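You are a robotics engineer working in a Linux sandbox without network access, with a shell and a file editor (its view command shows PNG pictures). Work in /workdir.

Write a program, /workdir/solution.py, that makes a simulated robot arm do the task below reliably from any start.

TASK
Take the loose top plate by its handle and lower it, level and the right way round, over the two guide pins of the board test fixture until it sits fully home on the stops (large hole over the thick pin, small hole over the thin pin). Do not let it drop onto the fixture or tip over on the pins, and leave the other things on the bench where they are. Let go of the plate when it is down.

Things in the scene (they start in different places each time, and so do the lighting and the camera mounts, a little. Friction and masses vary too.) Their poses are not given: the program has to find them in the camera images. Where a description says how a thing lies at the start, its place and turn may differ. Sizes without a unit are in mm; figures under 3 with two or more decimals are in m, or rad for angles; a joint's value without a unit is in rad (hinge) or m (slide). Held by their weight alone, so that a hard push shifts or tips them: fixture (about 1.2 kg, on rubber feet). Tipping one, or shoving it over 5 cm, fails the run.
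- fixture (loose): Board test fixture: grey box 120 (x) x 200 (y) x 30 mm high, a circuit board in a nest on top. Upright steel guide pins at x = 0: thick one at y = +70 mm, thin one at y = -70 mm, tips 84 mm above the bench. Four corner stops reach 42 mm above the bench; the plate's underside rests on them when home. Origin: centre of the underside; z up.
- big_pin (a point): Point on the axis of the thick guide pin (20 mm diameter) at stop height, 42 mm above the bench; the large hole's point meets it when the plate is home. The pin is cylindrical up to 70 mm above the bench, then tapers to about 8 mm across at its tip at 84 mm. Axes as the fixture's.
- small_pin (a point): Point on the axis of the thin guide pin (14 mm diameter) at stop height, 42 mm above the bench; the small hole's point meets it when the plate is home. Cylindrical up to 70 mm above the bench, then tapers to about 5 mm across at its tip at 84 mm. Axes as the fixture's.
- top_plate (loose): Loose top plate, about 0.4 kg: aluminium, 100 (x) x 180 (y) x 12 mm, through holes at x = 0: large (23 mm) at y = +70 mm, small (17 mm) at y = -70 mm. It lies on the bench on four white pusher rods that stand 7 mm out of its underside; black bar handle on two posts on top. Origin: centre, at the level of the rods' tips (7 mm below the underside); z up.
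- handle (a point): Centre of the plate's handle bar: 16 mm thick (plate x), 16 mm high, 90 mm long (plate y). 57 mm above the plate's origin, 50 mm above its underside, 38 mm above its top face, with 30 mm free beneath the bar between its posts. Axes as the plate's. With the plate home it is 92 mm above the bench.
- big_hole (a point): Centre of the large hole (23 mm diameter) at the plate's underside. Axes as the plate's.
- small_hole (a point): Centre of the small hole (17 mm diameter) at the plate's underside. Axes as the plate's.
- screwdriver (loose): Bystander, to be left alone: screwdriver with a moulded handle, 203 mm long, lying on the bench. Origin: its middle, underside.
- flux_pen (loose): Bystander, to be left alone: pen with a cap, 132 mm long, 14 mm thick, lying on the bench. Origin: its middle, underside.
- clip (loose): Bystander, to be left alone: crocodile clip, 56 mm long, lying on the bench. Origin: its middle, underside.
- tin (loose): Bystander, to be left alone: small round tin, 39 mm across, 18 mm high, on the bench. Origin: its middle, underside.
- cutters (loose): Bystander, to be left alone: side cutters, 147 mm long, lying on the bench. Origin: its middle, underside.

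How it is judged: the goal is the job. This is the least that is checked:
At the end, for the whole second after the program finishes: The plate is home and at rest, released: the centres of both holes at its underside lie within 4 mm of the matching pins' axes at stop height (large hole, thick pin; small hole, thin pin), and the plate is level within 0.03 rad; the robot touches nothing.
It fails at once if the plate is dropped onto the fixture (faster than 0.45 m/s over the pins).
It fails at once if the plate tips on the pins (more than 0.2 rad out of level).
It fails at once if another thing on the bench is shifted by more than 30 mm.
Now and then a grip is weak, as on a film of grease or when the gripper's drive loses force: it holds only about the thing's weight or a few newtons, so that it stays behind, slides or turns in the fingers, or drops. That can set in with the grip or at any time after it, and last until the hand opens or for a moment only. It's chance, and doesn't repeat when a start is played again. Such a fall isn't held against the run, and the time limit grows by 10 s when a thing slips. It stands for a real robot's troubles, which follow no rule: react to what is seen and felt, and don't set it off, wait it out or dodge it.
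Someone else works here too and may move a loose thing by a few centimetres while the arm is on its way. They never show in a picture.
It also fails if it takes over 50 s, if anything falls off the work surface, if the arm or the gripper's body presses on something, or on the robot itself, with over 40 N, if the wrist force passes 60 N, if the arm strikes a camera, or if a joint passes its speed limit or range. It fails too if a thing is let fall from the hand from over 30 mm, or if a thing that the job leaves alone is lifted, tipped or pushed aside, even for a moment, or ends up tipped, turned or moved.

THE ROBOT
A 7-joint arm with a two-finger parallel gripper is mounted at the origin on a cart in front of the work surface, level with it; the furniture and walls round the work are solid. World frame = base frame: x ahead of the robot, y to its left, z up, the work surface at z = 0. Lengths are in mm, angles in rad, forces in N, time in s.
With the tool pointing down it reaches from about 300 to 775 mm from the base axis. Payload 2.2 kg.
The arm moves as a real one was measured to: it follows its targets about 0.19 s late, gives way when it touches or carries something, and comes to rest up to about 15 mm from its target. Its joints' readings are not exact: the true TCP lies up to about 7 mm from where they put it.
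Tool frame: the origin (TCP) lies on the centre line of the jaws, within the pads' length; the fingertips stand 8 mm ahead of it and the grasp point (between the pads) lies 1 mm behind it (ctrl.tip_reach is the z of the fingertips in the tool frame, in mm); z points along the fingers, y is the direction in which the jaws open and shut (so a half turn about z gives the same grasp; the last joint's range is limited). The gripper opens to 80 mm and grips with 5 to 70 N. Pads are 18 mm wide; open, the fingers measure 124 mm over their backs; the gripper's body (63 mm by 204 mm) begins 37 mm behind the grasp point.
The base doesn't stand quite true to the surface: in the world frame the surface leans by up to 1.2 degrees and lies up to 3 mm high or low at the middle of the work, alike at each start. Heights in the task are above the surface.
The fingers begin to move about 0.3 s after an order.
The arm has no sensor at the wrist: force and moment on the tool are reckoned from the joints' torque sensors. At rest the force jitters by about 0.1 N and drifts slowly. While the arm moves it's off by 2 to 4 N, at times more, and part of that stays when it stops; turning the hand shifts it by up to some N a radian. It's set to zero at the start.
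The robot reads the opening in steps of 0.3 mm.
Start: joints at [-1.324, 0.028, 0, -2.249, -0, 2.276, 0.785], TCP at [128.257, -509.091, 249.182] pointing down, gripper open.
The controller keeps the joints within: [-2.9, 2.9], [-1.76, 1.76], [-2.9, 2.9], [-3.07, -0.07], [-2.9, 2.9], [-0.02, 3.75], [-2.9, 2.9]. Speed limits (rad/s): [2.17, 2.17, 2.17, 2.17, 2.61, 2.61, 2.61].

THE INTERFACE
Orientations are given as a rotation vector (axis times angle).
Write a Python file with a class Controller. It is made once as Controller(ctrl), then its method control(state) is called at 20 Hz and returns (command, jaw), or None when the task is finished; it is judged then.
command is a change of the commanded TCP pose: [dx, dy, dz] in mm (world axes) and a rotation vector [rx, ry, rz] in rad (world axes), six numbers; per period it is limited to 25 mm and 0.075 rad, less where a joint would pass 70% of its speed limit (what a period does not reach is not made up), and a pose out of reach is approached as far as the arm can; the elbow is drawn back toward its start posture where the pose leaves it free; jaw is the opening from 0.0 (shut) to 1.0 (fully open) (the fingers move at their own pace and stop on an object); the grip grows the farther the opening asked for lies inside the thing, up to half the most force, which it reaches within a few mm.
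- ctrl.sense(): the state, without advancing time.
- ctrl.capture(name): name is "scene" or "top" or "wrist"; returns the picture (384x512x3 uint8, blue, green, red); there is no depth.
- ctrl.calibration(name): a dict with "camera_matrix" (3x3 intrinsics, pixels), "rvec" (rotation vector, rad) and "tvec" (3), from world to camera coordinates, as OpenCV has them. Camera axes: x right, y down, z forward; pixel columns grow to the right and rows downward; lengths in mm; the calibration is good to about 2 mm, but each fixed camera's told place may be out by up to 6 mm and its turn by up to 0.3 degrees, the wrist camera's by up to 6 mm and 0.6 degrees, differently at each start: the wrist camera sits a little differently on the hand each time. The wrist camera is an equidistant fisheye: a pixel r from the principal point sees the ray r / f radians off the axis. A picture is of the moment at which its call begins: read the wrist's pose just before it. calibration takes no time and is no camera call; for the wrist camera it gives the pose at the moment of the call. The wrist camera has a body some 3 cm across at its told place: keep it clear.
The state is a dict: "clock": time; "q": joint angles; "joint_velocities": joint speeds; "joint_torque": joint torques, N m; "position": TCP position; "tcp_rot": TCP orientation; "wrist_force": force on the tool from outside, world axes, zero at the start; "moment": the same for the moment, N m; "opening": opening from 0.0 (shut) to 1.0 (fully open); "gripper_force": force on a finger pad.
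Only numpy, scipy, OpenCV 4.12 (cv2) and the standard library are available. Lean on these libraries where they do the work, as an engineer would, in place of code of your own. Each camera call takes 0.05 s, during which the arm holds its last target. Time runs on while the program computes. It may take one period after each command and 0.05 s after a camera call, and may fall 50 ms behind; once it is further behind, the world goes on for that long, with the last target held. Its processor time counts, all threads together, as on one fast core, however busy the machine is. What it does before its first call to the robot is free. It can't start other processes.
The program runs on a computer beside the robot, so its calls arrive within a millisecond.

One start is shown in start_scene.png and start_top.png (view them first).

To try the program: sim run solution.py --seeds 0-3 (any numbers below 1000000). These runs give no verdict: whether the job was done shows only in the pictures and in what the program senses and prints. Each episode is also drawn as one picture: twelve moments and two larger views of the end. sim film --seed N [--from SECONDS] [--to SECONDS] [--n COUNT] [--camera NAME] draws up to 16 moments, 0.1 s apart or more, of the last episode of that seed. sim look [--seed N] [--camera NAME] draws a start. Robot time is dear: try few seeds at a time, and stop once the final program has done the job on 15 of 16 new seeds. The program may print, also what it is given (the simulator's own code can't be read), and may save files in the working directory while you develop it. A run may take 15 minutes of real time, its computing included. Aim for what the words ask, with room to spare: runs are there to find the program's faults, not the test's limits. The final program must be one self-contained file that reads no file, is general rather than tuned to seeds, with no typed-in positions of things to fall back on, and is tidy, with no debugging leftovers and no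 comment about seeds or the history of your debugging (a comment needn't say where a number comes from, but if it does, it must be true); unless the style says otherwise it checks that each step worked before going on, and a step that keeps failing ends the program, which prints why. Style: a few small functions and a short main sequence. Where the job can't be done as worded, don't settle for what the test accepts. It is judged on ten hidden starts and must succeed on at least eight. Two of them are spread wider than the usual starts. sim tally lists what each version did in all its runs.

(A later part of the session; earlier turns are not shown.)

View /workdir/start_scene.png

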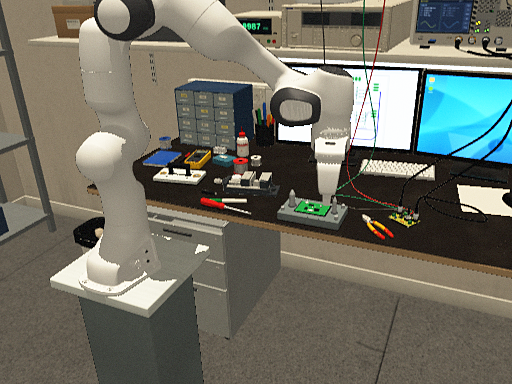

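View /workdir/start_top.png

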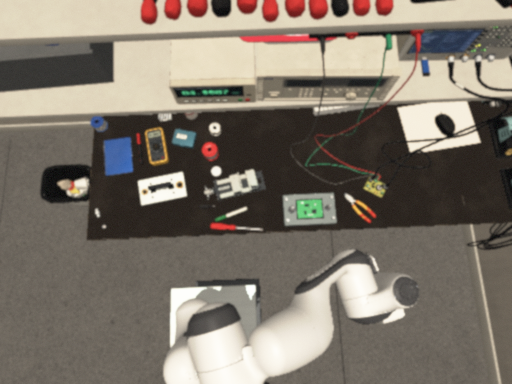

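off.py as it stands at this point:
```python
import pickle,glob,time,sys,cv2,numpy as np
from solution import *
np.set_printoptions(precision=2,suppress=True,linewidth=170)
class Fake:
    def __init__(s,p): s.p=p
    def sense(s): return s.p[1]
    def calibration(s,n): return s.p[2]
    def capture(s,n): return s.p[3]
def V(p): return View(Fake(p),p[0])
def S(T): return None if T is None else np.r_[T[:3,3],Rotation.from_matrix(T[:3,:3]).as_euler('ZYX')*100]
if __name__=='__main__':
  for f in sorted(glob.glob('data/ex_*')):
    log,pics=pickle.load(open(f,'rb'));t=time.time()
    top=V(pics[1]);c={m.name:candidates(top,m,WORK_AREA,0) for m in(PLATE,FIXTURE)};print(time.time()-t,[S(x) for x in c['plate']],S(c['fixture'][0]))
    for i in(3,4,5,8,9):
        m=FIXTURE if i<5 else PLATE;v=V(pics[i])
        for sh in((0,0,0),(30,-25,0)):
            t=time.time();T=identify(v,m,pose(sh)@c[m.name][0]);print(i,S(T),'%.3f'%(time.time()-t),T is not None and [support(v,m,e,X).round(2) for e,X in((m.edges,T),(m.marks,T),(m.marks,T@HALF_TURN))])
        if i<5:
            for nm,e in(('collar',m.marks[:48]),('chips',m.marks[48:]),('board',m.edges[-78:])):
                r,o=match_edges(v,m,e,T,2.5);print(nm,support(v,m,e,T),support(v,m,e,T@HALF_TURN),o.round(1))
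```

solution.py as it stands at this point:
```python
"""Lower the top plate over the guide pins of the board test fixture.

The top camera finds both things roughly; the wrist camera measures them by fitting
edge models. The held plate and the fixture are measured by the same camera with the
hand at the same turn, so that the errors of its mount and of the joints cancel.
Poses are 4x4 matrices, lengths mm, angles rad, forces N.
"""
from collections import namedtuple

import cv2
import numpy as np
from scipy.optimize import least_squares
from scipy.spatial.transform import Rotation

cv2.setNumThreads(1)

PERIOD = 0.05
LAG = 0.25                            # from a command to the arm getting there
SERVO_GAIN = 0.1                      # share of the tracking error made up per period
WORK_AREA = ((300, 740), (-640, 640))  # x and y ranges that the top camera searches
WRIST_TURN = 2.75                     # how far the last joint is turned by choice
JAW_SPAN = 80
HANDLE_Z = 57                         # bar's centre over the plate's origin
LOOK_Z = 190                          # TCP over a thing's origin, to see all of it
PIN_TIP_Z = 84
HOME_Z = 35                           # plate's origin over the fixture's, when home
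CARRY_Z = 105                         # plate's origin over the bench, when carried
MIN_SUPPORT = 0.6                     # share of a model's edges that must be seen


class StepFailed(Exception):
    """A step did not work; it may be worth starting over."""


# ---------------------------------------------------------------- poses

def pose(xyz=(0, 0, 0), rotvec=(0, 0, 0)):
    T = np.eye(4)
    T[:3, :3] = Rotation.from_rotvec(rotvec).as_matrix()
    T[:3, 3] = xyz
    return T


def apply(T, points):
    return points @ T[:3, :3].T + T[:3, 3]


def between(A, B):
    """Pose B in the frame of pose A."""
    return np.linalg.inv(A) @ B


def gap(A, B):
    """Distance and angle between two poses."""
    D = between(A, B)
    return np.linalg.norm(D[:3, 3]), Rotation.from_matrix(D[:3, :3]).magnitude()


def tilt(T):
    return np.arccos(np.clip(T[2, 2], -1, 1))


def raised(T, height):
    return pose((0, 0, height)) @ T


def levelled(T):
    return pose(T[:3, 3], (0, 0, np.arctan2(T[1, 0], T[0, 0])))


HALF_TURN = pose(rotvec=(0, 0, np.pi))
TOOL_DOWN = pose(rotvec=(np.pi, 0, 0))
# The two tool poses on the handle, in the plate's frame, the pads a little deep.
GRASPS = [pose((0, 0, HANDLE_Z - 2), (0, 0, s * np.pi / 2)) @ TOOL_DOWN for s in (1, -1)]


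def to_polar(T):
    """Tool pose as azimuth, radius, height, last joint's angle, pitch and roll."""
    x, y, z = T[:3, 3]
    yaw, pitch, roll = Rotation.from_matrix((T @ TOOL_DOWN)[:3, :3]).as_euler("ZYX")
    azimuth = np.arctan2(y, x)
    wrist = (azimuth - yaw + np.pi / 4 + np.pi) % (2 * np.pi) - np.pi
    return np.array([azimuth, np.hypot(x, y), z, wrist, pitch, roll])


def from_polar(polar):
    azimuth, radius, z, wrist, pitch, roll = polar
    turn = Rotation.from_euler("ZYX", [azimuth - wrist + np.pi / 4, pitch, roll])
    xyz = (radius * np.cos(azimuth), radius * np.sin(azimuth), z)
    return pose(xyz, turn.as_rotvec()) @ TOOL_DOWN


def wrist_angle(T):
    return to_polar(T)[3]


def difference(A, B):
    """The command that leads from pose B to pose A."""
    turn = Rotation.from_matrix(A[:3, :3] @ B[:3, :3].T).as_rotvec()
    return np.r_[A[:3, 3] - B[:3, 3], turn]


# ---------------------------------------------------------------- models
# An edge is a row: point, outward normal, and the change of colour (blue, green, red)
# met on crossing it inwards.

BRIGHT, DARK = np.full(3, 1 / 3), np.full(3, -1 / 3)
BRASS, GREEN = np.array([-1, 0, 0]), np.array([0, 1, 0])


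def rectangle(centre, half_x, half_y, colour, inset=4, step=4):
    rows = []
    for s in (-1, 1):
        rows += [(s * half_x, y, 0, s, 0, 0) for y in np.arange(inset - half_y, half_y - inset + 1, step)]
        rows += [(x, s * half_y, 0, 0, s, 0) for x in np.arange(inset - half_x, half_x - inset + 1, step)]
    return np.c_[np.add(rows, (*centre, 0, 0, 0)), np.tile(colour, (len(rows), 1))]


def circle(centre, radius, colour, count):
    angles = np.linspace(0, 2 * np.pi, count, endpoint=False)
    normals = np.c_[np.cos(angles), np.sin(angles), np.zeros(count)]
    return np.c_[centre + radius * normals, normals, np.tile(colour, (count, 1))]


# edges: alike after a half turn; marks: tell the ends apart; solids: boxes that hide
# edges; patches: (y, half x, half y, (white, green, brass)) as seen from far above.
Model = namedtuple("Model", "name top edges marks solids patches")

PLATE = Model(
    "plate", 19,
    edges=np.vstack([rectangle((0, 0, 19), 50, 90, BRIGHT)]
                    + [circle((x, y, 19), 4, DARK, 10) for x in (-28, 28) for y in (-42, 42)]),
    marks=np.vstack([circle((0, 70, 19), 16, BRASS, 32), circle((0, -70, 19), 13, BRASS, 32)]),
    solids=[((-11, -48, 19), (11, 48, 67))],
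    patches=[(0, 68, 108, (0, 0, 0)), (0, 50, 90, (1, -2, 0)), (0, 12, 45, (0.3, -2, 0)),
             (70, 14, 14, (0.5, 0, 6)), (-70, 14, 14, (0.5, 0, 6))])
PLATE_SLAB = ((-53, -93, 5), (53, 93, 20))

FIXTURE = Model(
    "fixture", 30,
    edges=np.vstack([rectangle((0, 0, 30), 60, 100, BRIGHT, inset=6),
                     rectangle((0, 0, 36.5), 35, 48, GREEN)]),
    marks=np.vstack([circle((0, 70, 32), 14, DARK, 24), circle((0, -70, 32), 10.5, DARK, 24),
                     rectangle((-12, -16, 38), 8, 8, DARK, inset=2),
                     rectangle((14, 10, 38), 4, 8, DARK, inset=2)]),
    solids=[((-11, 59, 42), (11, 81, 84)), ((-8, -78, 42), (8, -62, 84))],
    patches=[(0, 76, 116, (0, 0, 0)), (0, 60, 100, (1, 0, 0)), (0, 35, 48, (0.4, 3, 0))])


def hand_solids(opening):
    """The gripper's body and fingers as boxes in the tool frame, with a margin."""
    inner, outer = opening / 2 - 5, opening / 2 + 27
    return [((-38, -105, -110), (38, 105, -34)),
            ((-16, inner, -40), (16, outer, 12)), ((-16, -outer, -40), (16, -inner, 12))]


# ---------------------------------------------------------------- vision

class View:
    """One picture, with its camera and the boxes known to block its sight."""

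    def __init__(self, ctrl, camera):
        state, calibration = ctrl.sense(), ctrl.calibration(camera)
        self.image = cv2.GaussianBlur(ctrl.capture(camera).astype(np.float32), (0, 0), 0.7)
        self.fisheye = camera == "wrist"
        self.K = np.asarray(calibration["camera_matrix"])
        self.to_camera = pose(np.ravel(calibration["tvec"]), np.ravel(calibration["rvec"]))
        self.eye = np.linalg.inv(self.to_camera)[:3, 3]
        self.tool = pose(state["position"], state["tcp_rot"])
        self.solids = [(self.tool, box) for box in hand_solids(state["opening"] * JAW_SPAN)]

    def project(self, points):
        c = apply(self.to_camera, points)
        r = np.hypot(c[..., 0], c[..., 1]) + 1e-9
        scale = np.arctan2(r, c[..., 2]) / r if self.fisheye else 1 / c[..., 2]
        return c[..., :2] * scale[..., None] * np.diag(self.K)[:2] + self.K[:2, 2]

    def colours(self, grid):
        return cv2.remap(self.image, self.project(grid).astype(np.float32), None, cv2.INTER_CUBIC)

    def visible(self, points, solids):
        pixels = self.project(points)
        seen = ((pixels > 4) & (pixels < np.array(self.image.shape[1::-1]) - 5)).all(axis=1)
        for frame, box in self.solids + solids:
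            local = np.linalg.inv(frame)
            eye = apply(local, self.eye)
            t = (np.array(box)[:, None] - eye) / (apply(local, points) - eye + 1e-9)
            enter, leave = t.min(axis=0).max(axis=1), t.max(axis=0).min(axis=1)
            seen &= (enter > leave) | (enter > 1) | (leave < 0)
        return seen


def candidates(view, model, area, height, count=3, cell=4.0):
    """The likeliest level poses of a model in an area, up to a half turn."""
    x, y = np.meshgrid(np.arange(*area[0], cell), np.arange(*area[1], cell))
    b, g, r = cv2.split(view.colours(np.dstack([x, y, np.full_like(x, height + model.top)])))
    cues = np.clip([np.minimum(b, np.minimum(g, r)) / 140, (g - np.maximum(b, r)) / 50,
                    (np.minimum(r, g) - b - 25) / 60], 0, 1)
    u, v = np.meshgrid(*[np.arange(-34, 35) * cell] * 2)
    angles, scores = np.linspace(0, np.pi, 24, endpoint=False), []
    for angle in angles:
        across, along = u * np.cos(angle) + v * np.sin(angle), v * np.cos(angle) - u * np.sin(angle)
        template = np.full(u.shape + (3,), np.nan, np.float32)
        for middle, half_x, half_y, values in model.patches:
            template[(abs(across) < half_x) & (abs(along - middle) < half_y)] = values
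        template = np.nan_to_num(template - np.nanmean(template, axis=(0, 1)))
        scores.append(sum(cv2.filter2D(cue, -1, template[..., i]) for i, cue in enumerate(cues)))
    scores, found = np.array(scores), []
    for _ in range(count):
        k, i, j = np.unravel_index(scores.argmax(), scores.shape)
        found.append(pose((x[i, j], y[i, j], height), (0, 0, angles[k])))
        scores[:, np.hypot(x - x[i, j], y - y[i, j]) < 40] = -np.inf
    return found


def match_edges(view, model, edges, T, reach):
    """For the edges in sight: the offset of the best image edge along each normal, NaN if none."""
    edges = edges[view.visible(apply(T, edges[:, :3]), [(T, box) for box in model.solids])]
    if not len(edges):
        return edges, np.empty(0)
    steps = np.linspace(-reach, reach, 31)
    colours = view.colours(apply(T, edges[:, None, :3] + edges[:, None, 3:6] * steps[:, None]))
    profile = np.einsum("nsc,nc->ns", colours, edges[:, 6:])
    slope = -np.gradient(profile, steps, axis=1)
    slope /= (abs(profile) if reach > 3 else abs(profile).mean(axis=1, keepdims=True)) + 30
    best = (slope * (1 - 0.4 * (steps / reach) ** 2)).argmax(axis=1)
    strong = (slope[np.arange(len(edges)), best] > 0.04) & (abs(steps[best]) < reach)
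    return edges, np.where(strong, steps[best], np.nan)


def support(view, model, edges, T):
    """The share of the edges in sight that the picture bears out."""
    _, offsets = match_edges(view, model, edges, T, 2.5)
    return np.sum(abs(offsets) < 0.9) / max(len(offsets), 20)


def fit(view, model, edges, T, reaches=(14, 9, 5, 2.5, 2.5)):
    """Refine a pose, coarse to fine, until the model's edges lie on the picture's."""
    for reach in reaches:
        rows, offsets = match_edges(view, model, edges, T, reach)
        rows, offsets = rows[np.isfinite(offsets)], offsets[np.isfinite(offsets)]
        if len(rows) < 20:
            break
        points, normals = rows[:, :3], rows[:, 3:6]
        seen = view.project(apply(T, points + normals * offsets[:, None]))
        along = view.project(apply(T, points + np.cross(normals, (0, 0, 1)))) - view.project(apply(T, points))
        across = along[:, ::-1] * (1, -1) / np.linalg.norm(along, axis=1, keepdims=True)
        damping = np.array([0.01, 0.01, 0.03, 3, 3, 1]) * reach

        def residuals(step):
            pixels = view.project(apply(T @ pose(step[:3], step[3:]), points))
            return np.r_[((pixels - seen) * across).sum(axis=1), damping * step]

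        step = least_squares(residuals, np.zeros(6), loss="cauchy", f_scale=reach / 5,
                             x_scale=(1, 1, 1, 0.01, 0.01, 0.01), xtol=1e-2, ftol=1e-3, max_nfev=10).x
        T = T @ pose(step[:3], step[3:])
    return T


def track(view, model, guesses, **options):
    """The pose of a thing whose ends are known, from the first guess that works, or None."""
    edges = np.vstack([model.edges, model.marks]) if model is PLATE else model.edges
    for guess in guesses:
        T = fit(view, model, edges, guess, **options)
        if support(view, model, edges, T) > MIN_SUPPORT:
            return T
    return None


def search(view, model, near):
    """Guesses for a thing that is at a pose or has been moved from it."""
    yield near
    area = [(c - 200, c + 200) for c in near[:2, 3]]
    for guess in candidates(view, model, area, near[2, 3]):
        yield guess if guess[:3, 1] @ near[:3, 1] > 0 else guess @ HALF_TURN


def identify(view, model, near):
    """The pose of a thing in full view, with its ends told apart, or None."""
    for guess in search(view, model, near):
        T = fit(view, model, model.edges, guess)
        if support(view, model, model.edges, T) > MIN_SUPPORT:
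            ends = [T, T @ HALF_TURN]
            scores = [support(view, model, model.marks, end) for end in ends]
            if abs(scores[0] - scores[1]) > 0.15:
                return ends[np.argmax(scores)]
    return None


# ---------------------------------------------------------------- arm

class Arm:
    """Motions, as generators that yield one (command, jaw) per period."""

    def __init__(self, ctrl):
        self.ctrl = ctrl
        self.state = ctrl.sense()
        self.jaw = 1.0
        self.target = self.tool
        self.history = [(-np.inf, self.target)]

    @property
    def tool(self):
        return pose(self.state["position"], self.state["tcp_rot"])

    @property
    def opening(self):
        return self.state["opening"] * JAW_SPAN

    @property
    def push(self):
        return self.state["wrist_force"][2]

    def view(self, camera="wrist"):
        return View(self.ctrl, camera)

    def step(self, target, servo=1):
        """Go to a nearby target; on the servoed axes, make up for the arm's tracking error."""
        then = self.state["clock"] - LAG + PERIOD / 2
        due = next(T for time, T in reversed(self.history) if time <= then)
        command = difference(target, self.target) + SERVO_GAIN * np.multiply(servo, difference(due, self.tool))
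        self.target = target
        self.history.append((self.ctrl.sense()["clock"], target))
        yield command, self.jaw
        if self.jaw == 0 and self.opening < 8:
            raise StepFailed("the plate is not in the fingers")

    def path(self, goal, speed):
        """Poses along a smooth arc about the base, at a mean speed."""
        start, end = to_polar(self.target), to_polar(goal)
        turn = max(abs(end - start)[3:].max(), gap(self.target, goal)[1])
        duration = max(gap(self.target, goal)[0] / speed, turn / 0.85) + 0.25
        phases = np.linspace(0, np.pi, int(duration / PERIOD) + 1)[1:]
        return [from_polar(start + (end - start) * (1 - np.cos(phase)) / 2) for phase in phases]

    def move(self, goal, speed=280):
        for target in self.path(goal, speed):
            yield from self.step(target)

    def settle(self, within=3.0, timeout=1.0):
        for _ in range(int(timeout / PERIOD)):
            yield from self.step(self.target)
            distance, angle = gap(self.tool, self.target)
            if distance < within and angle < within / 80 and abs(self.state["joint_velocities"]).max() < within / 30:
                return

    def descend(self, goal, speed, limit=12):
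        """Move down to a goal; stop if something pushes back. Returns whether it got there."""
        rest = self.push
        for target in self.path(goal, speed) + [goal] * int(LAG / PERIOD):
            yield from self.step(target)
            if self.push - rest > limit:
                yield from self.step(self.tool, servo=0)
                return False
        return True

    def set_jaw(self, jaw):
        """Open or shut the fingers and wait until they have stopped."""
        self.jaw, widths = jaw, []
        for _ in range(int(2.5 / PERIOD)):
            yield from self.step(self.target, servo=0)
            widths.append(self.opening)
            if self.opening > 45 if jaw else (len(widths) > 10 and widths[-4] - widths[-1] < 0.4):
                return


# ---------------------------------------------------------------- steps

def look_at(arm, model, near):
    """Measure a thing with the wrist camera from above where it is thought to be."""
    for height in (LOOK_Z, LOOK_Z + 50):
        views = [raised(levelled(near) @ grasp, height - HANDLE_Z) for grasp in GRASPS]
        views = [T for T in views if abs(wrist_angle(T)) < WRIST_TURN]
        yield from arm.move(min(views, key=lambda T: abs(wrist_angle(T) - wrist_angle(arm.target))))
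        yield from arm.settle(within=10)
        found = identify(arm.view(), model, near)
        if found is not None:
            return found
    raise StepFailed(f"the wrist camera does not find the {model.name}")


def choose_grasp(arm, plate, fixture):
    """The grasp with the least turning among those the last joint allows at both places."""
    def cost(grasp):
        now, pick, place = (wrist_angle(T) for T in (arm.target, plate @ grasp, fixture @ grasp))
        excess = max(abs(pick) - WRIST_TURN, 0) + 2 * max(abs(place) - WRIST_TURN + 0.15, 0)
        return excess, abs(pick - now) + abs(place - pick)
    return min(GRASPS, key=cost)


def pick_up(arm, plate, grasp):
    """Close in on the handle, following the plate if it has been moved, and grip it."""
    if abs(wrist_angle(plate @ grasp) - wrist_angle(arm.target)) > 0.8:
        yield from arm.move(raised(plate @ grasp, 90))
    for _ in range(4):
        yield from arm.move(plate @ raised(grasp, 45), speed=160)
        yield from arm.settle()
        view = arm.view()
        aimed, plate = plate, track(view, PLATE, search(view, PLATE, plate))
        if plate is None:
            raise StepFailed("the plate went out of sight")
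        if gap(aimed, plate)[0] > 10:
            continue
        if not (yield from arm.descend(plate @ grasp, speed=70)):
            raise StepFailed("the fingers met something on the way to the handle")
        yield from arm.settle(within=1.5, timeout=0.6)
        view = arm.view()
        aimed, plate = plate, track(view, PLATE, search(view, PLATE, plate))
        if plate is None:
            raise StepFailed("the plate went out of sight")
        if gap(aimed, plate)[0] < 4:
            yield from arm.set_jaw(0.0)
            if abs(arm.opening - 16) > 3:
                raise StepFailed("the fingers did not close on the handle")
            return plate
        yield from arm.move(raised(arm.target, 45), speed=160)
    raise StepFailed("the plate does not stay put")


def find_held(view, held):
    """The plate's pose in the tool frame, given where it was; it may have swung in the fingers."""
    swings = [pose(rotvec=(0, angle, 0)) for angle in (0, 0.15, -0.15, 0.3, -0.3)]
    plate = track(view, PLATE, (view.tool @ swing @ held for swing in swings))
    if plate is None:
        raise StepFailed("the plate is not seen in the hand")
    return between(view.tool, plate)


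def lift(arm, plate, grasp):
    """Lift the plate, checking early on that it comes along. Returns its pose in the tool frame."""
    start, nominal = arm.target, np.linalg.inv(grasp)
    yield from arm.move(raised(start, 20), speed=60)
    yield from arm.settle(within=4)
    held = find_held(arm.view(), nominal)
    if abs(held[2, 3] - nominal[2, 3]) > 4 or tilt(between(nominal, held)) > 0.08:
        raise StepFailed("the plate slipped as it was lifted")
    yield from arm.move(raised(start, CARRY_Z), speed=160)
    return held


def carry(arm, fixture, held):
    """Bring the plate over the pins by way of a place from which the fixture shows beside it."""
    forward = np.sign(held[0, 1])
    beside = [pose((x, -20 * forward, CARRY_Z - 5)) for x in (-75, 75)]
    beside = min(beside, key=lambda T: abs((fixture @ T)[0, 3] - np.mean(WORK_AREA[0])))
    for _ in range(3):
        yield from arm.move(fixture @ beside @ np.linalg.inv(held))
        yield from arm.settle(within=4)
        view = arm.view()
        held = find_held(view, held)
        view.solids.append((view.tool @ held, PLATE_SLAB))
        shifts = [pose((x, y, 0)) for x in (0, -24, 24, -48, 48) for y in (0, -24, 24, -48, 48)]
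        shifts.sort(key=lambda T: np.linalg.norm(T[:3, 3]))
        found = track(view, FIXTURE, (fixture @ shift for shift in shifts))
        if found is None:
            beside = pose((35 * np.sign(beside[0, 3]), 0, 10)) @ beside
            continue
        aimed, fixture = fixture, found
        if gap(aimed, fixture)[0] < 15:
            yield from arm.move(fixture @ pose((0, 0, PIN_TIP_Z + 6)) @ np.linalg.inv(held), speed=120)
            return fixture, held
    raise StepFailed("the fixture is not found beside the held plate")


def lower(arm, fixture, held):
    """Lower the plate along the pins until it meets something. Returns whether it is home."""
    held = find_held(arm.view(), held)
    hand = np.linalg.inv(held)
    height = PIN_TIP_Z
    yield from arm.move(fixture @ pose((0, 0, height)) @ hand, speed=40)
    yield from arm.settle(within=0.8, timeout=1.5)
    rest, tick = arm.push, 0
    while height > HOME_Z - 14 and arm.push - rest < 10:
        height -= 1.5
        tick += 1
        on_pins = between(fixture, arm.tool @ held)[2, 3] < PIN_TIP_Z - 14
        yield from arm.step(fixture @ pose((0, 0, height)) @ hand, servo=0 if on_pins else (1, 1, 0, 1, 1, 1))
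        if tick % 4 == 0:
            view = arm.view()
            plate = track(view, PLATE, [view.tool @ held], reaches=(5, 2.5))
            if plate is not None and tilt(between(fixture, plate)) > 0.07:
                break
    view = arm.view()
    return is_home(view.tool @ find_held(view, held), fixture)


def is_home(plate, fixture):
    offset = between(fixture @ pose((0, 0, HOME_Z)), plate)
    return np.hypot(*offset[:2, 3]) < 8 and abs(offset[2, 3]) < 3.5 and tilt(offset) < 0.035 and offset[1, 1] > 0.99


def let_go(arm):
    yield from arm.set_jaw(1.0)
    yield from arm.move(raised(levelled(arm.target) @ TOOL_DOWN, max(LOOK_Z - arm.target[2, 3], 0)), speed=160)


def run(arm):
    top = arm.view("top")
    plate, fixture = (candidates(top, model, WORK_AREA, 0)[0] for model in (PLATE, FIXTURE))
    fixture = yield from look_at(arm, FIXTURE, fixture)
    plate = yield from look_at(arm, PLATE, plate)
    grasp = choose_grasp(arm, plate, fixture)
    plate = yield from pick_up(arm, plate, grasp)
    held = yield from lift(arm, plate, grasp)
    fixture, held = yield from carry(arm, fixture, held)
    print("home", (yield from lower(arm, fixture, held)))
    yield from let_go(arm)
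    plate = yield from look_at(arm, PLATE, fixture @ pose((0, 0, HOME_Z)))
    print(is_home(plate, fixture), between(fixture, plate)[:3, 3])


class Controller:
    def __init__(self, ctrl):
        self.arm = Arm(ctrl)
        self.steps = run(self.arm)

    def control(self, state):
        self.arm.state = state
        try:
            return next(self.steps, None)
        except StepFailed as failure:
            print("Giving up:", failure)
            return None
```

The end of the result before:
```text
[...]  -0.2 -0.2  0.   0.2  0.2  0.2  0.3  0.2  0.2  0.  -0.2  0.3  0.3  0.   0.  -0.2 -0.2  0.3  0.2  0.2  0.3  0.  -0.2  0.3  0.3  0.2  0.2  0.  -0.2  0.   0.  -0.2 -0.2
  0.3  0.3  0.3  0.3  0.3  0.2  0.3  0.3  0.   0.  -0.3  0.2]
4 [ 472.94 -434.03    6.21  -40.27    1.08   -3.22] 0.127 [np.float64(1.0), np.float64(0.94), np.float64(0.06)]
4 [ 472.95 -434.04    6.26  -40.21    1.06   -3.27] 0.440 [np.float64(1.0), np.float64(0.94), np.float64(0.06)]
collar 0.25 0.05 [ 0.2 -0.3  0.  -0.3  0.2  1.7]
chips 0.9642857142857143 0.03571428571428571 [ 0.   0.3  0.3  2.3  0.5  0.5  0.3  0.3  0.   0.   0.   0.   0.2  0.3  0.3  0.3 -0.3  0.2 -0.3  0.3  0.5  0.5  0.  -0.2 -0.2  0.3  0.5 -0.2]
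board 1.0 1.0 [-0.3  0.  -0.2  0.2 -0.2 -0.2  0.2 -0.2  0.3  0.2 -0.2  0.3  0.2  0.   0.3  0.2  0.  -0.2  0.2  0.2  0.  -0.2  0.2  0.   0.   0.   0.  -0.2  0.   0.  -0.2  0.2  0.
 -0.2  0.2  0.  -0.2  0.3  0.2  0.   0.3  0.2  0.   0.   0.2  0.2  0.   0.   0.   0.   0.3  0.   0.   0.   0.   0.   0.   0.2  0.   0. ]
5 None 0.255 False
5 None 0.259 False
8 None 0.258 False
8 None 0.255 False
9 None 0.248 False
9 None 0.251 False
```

```bash
cd /workdir; python3 - <<'E'
s=open('solution.py').read()
s=s.replace('''patches=[(0, 68, 108, (0, 0, 0)), (0, 50, 90, (1, -2, 0)), (0, 12, 45, (0.3, -2, 0)),
             (70, 14, 14, (0.5, 0, 6)), (-70, 14, 14, (0.5, 0, 6))])''','''patches=[(0, 68, 108, (0, 0)), (0, 50, 90, (1, -2)), (0, 12, 45, (0, -2))])''')
s=s.replace('''patches=[(0, 76, 116, (0, 0, 0)), (0, 60, 100, (1, 0, 0)), (0, 35, 48, (0.4, 3, 0))])''','''patches=[(0, 76, 116, (0, 0)), (0, 60, 100, (1, 0)), (0, 35, 48, (0.4, 3))])''')
s=s.replace("(0, 68, 108, (0, 0)), (0, 50, 90, (1, -2)), (0, 12, 45, (0, -2))","(68, 108, (0, 0)), (50, 90, (1, -2)), (12, 45, (0, -2))")
s=s.replace("(0, 76, 116, (0, 0)), (0, 60, 100, (1, 0)), (0, 35, 48, (0.4, 3))","(76, 116, (0, 0)), (60, 100, (1, 0)), (35, 48, (0.4, 3))")
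s=s.replace("(y, half x, half y, (white, green, brass))","(half x, half y, (white, green))")
s=s.replace('''(g - np.maximum(b, r)) / 50,
                    (np.minimum(r, g) - b - 25) / 60], 0, 1)''','''(g - np.maximum(b, r) - 10) / 50], 0, 1)''')
s=s.replace("cell=4.0","cell=5.0").replace("np.arange(-34, 35)","np.arange(-27, 28)").replace("u.shape + (3,)","u.shape + (2,)").replace("np.pi, 24, endpoint","np.pi, 18, endpoint")
s=s.replace("for middle, half_x","for half_x").replace("abs(along - middle)","abs(along)")
s=s.replace('''    """The share of the edges in sight that the picture bears out."""
    _, offsets = match_edges(view, model, edges, T, 2.5)
    return np.sum(abs(offsets) < 0.9) / max(len(offsets), 20)''','''    """The share of the edges in sight that the picture bears out, lengthwise or crosswise if less."""
    rows, offsets = match_edges(view, model, edges, T, 2.5)
    lengthwise = abs(rows[:, 3]) > abs(rows[:, 4])
    return min(np.sum(abs(group) < 1) / max(len(group), 12)
               for group in (offsets[lengthwise], offsets[~lengthwise]))''')
open('solution.py','w').write(s)
E
for s in $(seq 8 31); do sim look --seed $s --camera top; done >/dev/null; ls pics | tr '\n' ' '
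cat > toptest.py <<'E'
from off import *
import solution,inspect
src=inspect.getsource(candidates).replace("found.append(pose((x[i, j], y[i, j], height), (0, 0, angles[k])))","found.append((pose((x[i, j], y[i, j], height), (0, 0, angles[k])),scores.max()))").replace("< 40","< 90")
exec(src)
log,pics=pickle.load(open(sorted(glob.glob('data/ex_*'))[1],'rb'));ims=[]
for i in list(range(1,9))+list(range(11,35)):
    im=cv2.imread(f'pics/look_{i}.png');v=V(pics[1][:3]+(im,));t=time.time();o=[]
    for m,col in((PLATE,(0,0,255)),(FIXTURE,(255,0,255))):
        c=candidates(v,m,WORK_AREA,0);o+=[S(c[0][0])[:2],[int(x[1]) for x in c]]
        for p in v.project(apply(c[0][0],m.edges[:120:3,:3])):cv2.circle(im,tuple(int(a) for a in p),0,col,-1)
    print(i,o,round(time.time()-t,2));ims.append(im[110:250,80:430])
cv2.imwrite('m.png',np.vstack([np.hstack(ims[i:i+4]) for i in range(0,32,4)]))
E
python3 toptest.py
```

View /workdir/m.png

```text
film_3_0.png film_3_1.png look_1.png look_10.png look_11.png look_12.png look_13.png look_14.png look_15.png look_16.png look_17.png look_18.png look_19.png look_2.png look_20.png look_21.png look_22.png look_23.png look_24.png look_25.png look_26.png look_27.png look_28.png look_29.png look_3.png look_30.png look_31.png look_32.png look_33.png look_34.png look_4.png look_5.png look_6.png look_7.png look_8.png look_9.png 1 [array([465., 180.]), [144, 114, 99], array([ 480., -425.]), [744, 148, 81]] 0.4
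2 [array([ 445., -305.]), [139, 116, 99], array([540., 285.]), [760, 134, 81]] 0.33
3 [array([455., 200.]), [141, 109, 95], array([ 475., -340.]), [750, 146, 81]] 0.33
4 [array([ 450., -335.]), [130, 112, 110], array([555., 165.]), [740, 129, 101]] 0.32
5 [array([430., 240.]), [145, 110, 106], array([ 515., -390.]), [743, 146, 98]] 0.37
6 [array([ 510., -370.]), [154, 105, 94], array([430., 215.]), [778, 151, 76]] 0.33
7 [array([505., 225.]), [131, 103, 97], array([ 540., -370.]), [752, 117, 93]] 0.44
8 [array([ 495., -355.]), [137, 116, 108], array([525., 230.]), [756, 152, 92]] 0.34
11 [array([430., 185.]), [142, 103, 102], array([ 535., -340.]), [773, 181, 92]] 0.34
12 [array([ 525., -430.]), [150, 109, 97], array([570., 290.]), [781, 139, 96]] 0.34
13 [array([505., 210.]), [144, 104, 102], array([ 520., -325.]), [734, 125, 85]] 0.33
14 [array([475., 270.]), [146, 112, 102], array([ 445., -345.]), [751, 144, 86]] 0.32
15 [array([ 540., -320.]), [151, 111, 92], array([495., 205.]), [762, 146, 82]] 0.32
16 [array([ 570., -100.]), [108, 104, 90], array([515., 255.]), [747, 121, 72]] 0.32
17 [array([ 575., -345.]), [138, 117, 110], array([525., 180.]), [759, 174, 86]] 0.32
18 [array([495., 190.]), [129, 102, 97], array([ 495., -395.]), [732, 124, 76]] 0.33
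19 [array([ 505., -420.]), [158, 109, 95], array([465., 180.]), [769, 145, 100]] 0.32
20 [array([480., 230.]), [137, 123, 106], array([ 550., -340.]), [743, 135, 74]] 0.32
21 [array([ 490., -305.]), [152, 109, 91], array([485., 185.]), [771, 137, 85]] 0.32
22 [array([ 520., -345.]), [152, 101, 87], array([495., 215.]), [724, 141, 76]] 0.34
23 [array([ 470., -315.]), [137, 121, 107], array([425., 290.]), [740, 122, 79]] 0.32
24 [array([495., 300.]), [136, 101, 95], array([ 540., -395.]), [729, 121, 68]] 0.34
25 [array([ 415., -270.]), [154, 108, 97], array([505., 280.]), [766, 160, 81]] 0.34
26 [array([545., 255.]), [155, 116, 106], array([ 560., -320.]), [702, 144, 75]] 0.33
27 [array([ 530., -400.]), [131, 108, 105], array([540., 305.]), [736, 146, 88]] 0.33
28 [array([425., 250.]), [138, 101, 98], array([ 540., -350.]), [700, 111, 74]] 0.33
29 [array([475., 360.]), [135, 107, 94], array([ 450., -385.]), [727, 124, 101]] 0.38
30 [array([ 565., -315.]), [161, 110, 91], array([485., 260.]), [754, 139, 79]] 0.34
31 [array([525., 245.]), [156, 115, 102], array([ 470., -285.]), [721, 165, 80]] 0.38
32 [array([505., 300.]), [152, 113, 95], array([ 450., -410.]), [764, 147, 83]] 0.3
33 [array([500., 235.]), [140, 106, 95], array([ 560., -385.]), [672, 152, 86]] 0.36
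34 [array([ 520., -335.]), [154, 109, 104], array([495., 320.]), [735, 148, 79]] 0.37
```

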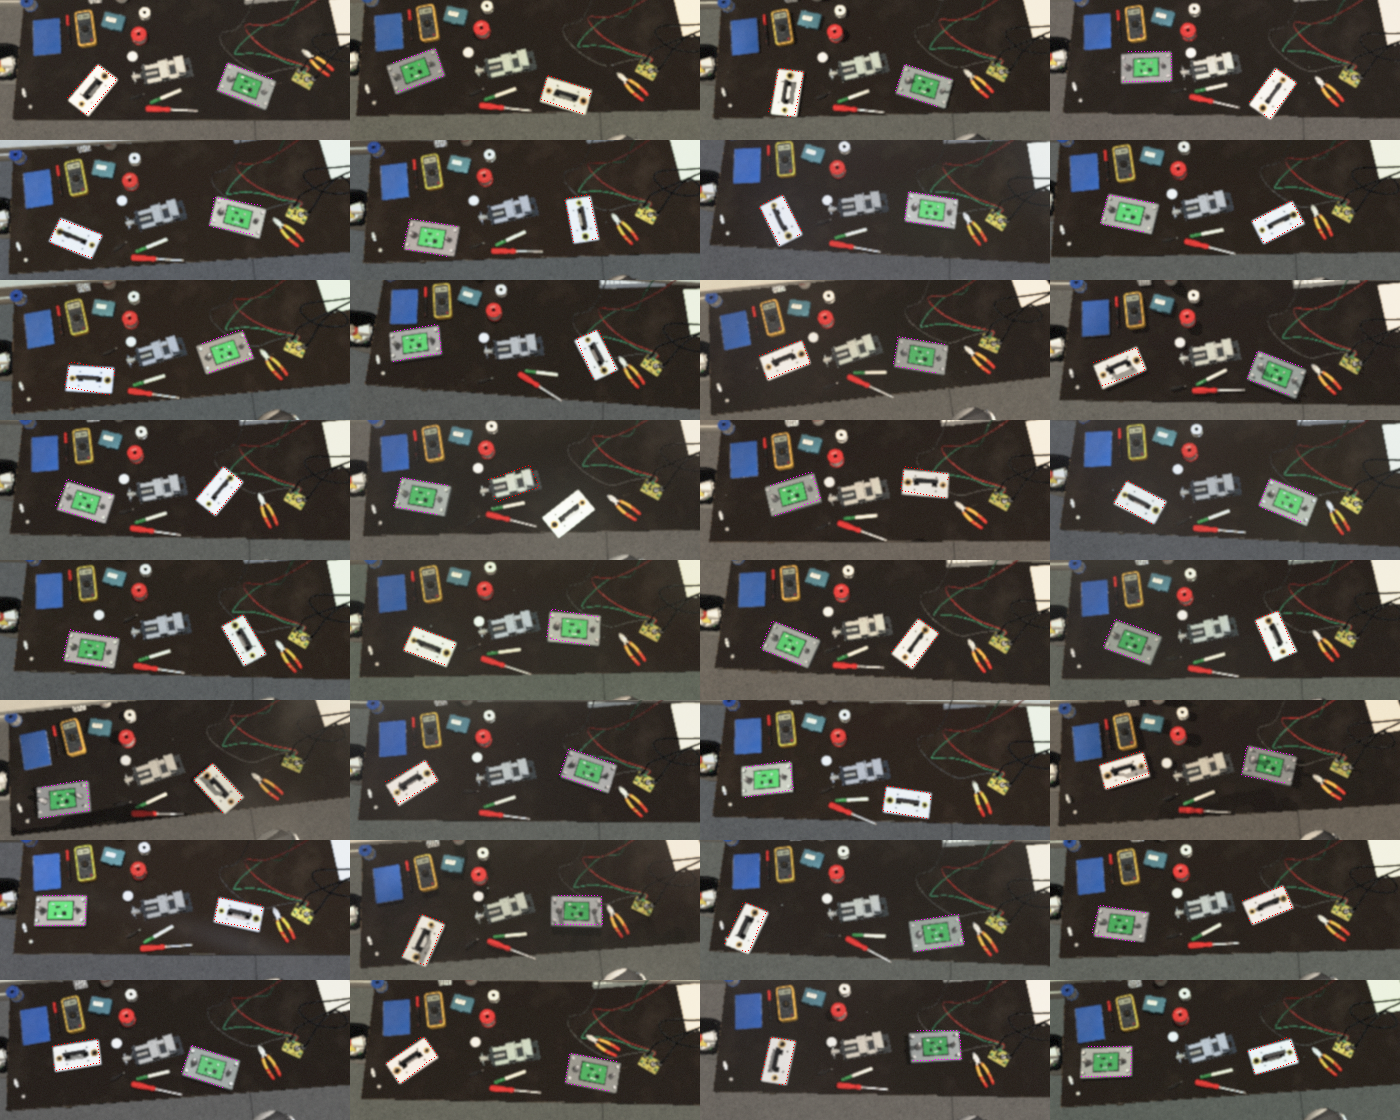

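```bash
cd /workdir; cat > toptest2.py <<'E'
from off import *
import solution,inspect
base=inspect.getsource(candidates).replace("found.append(pose((x[i, j], y[i, j], height), (0, 0, angles[k])))","found.append((pose((x[i, j], y[i, j], height), (0, 0, angles[k])),scores.max()))").replace("< 40","< 90")
log,pics=pickle.load(open(sorted(glob.glob('data/ex_*'))[1],'rb'))
vs=[V(pics[1][:3]+(cv2.imread(f'pics/look_{i}.png'),)) for i in list(range(1,9))+list(range(11,35))]
for den in('140','200'):
  for pat in([(68,108,(0,0)),(50,90,(1,-2)),(12,45,(0,-2))],[(62,102,(0,0)),(50,90,(1,-2)),(14,45,(-.5,-2))],[(62,102,(0,0)),(50,90,(1,-2)),(12,80,(.3,-2)),(14,45,(-1,-2))]):
    exec(base.replace('/ 140','/ '+den));r=[]
    for v in vs:
        c=candidates(v,PLATE._replace(patches=pat),WORK_AREA,0);r.append(c[0][1]/c[1][1] if abs(c[0][0][1,3]+80)>90 else 0)
    print(den,pat,np.sort(r)[:6],np.median(r))
E
python3 toptest2.py
```

```text
140 [(68, 108, (0, 0)), (50, 90, (1, -2)), (12, 45, (0, -2))] [0.   1.12 1.14 1.16 1.18 1.18] 1.3319118022918701
140 [(62, 102, (0, 0)), (50, 90, (1, -2)), (14, 45, (-0.5, -2))] [1.   1.   1.01 1.01 1.03 1.05] 1.1156139
140 [(62, 102, (0, 0)), (50, 90, (1, -2)), (12, 80, (0.3, -2)), (14, 45, (-1, -2))] [1.   1.01 1.01 1.01 1.01 1.01] 1.0392196
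200 [(68, 108, (0, 0)), (50, 90, (1, -2)), (12, 45, (0, -2))] [1.15 1.39 1.42 1.42 1.46 1.47] 1.6684076
200 [(62, 102, (0, 0)), (50, 90, (1, -2)), (14, 45, (-0.5, -2))] [1.08 1.17 1.22 1.22 1.25 1.27] 1.4455897
200 [(62, 102, (0, 0)), (50, 90, (1, -2)), (12, 80, (0.3, -2)), (14, 45, (-1, -2))] [1.09 1.09 1.16 1.18 1.19 1.2 ] 1.3114939
```

```bash
cd /workdir; python3 - <<'E'
s=open('solution.py').read()
s=s.replace('''    cues = np.clip([np.minimum(b, np.minimum(g, r)) / 140,''','''    white = 140 if view.fisheye else 210  # close up, the thing lies in the arm's shadow
    cues = np.clip([np.minimum(b, np.minimum(g, r)) / white,''')
open('solution.py','w').write(s)
E
cat > devtail.py <<'E'

import pickle, time as _time
np.set_printoptions(precision=1, suppress=True, linewidth=170)
_L = dict(states=[], pics=[], fits=[]); _C = []
def _S(T): return None if T is None else np.r_[T[:3,3], Rotation.from_matrix(T[:3,:3]).as_euler('ZYX')*100]
def _t(): return '%5.2f' % _C[0].sense()['clock']
class _Rec:
    def __init__(s, c): s.c = c
    def sense(s): return s.c.sense()
    def calibration(s, n): return s.c.calibration(n)
    def capture(s, n):
        st, cal = s.c.sense(), s.c.calibration(n); im = s.c.capture(n); _L['pics'].append((n, st, cal, im)); return im
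def _wrapv(name):
    f = globals()[name]
    def g(view, model, *a, **k):
        T = f(view, model, *a, **k); _L['fits'].append((len(_L['pics'])-1, model.name, T))
        if VERBOSE or T is None or not k: print(_t(), '   ', name, len(_L['pics'])-1, model.name, _S(T), 'in tool', None if T is None else _S(between(view.tool, T)@TOOL_DOWN))
        return T
    globals()[name] = g
def _wrapg(name):
    f = globals()[name]
    def g(arm, *a, **k):
        print(_t(), name, 'q7 %.2f' % arm.state['q'][6], 'open %.1f' % arm.opening, 'F', arm.state['wrist_force'])
        return (yield from f(arm, *a, **k))
    globals()[name] = g
VERBOSE = False
for n in ('track', 'identify'): _wrapv(n)
for n in ('look_at', 'pick_up', 'lift', 'carry', 'lower', 'let_go', 'set_down', 'rise'):
    if n in globals(): _wrapg(n)
_Base = Controller
class Controller(_Base):
    def __init__(s, ctrl):
        _C.append(ctrl); super().__init__(_Rec(ctrl))
    def control(s, st):
        r = super().control(st); _L['states'].append((st, s.arm.target, r))
        if r is None or (st['clock'] > 48 and len(_L['states']) % 40 == 0):
            fn = 'data/run_%d.pkl' % (_L['pics'][0][2]['tvec'][0] * 1000 % 100000); print(fn); pickle.dump(_L, open(fn, 'wb'))
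        return r
E
cat > plot.py <<'E'
from off import *
import sys
L=pickle.load(open(sys.argv[1],'rb'));ims=[]
idx=[int(a) for a in sys.argv[2].split(',')] if len(sys.argv)>2 and sys.argv[2]!='-' else range(1,len(L['pics']))
for i in idx:
    p=L['pics'][i];im=p[3].copy();v=V(p)
    for k,n,T in L['fits']:
        if k==i and T is not None:
            m=PLATE if n=='plate' else FIXTURE
            if n=='plate' and p[1]['opening']<.3: held=T
            r,o=match_edges(v,m,np.vstack([m.edges,m.marks]),T,2.5)
            for q,d in zip(v.project(apply(T,r[:,:3])),o):cv2.circle(im,tuple(int(round(a)) for a in q),0,(255,0,0) if abs(d)<1 else (0,0,255),-1)
            if n=='plate':v.solids.append((T,PLATE_SLAB))
    cv2.putText(im,'%d %.1f'%(i,p[1]['clock']),(5,20),0,.6,(0,255,255),2);ims.append(im)
ims=ims[:16];w=3 if len(ims)<=9 else 4
while len(ims)%w:ims.append(im*0)
cv2.imwrite('m.png',np.vstack([np.hstack(ims[i:i+w]) for i in range(0,len(ims),w)]))
if len(sys.argv)>3:
    a,b,n=map(float,sys.argv[3].split(','))
    for st,T,r in L['states'][::int(n)]:
        if a<st['clock']<b:
            d=difference(pose(st['position'],st['tcp_rot']),T);print('%.2f'%st['clock'],T[:3,3].round(1),d[:3].round(1),(d[3:]*100).round(1),'F',st['wrist_force'].round(1),'M',st['moment'],'%.1f %.1f'%(st['opening']*80,st['gripper_force']))
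E
cat > go.sh <<'E'
cat solution.py devtail.py > dev.py; sim run dev.py --seeds $1
E
sh go.sh 0-1
```

```text
seed 0: ran (23.9 s)
  peaks (forces smoothed over 0.04 s; joint_speed as a share of its limit): {'wrist_N': 6.98, 'joint_speed': 0.48}
  printed:
     0.05 look_at q7 0.79 open 80.1 F [0. 0. 0.]
     1.80     identify 1 fixture [ 470.8 -428.1    6.5  -40.4   -1.    -2.1] in tool [  -2.4    3.8  180.  -149.5    0.5   -2.1]
     1.80 look_at q7 1.98 open 80.1 F [ 5.1 -1.  -1.9]
     4.30     identify 2 plate [ 461.9  173.3    0.3 -223.4   -0.4    0.9] in tool [ -8.1  -4.3 188.9 152.7   0.1  -0. ]
     4.30 pick_up q7 1.87 open 80.1 F [-4.6 -0.6 -0.3]
     6.10     track 3 plate [ 460.9  172.5   -0.6 -223.3   -0.9    1.1] in tool [ -2.1   2.7  98.5 157.4   0.5  -0.2]
     7.55     track 4 plate [ 460.5  172.2   -0.8 -223.3   -1.8    1.3] in tool [  0.1  -0.3  54.8 157.3   0.9  -0. ]
     8.70 lift q7 1.92 open 15.7 F [-5.3 -0.  -0. ]
    10.00     track 5 plate [ 462.3  171.5   18.7 -222.7   -0.6    1. ] in tool [ -0.1   3.3  55.3 156.5   0.   -0.3]
    10.75 carry q7 1.85 open 15.7 F [-6.8 -0.5 -3.2]
    15.15     track 6 plate [ 534.8 -471.4  107.   -40.    -1.1   -1.9] in tool [ -0.1   3.1  55.2 156.4   0.2  -0.6]
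    15.15     track 6 fixture [ 472.7 -433.2    6.8  -40.3    2.    -3.1] in tool [ 11.7 -69.9 154.6 156.6  -2.9  -1.7]
    15.95 lower q7 -1.10 open 15.7 F [ -8.7 -13.6  -3.5]
    16.00     track 7 plate [ 490.9 -441.1   94.7  -39.9    3.    -1.4] in tool [ -0.1   3.1  55.1 156.5   0.   -0.5]
    20.50     track 18 plate [ 475.7 -432.7   44.8  -40.4    1.2   -2.4] in tool [  0.3   3.3  55.2 156.5   0.5   0.3]
    home True
    20.50 let_go q7 -1.08 open 15.7 F [-10.8 -11.4   5.6]
    22.05 look_at q7 -1.08 open 80.1 F [ -9.3 -13.7   0.9]
    22.60     identify 19 plate [ 477.2 -429.2   57.8  274.9    2.1   -5.3] in tool [   7.8    5.3  164.  -158.6   -2.6   -6.4]
    False [ 1.6  3.9 51.3]
    data/run_51536.pkl
seed 1: ran (26.82 s, 0.12 s of it while the program computed)
  peaks (forces smoothed over 0.04 s; joint_speed as a share of its limit): {'wrist_N': 6.76, 'joint_speed': 0.49}
  printed:
     0.05 look_at q7 0.79 open 80.1 F [0. 0. 0.]
     3.95     identify 1 fixture [517.8 250.9  -6.2  34.2   1.4  -2. ] in tool [ -8.8   3.1 194.8 156.3  -1.3  -2.2]
     3.95 look_at q7 -0.52 open 80.1 F [-7.6 10.   1. ]
     6.45     identify 2 plate [ 403.4 -334.3    7.5  281.4    0.8    2.4] in tool [ -23.4    4.   181.3 -158.4   -0.8    2.6]
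     6.45 pick_up q7 -1.11 open 80.1 F [-4.9 11.2  0.5]
     7.65     track 3 plate [ 403.9 -333.7    7.   281.6    0.8    2.3] in tool [  -0.4    1.3   97.8 -157.3   -0.1    0. ]
     9.40     track 4 plate [ 404.  -333.3    6.6  281.6    0.3    2.2] in tool [   0.5   -1.8   54.4 -157.3    0.5    0.2]
    10.55 lift q7 -1.16 open 15.7 F [-4.5 12.1  2.5]
    11.75     track 5 plate [ 403.3 -334.6   25.4  282.8    1.1    2.6] in tool [   0.    -3.3   54.6 -157.4    0.3    0.3]
    12.50 carry q7 -1.14 open 15.7 F [-3.8 11.7 -3.6]
    17.20     track 6 plate [584.4 293.8  92.2  34.2   1.5  -1.9] in tool [  -0.    -3.1   54.4 -157.3    0.2    0.7]
    17.20     track 6 fixture [522.4 256.9  -6.3  34.1   0.6  -1.6] in tool [  11.4   65.9  154.4 -157.1    1.     1. ]
    18.05 lower q7 2.51 open 15.7 F [ 1.1  1.1 -5.8]
    18.10     track 7 plate [535.1 268.3  80.9  33.7   3.3  -1.5] in tool [  -0.1   -3.    54.  -157.3   -0.2    1. ]
    22.65     track 18 plate [521.8 257.5  35.3  33.9   5.2  -1.4] in tool [  -0.3   -1.7   51.4 -157.2   -4.8    1.3]
    home False
    22.65 let_go q7 2.51 open 15.7 F [-1.8 -0.   5. ]
    24.30 look_at q7 2.49 open 80.1 F [0.3 1.  0. ]
    24.86     identify 19 plate None in tool None
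    25.46     identify 20 plate None in tool None
    Giving up: the wrist camera does not find the plate
    data/run_41514.pkl
seed 0 drawn, picture: /workdir/pics/film_5_0.png
seed 1 drawn, picture: /workdir/pics/film_5_1.png
2 run
```

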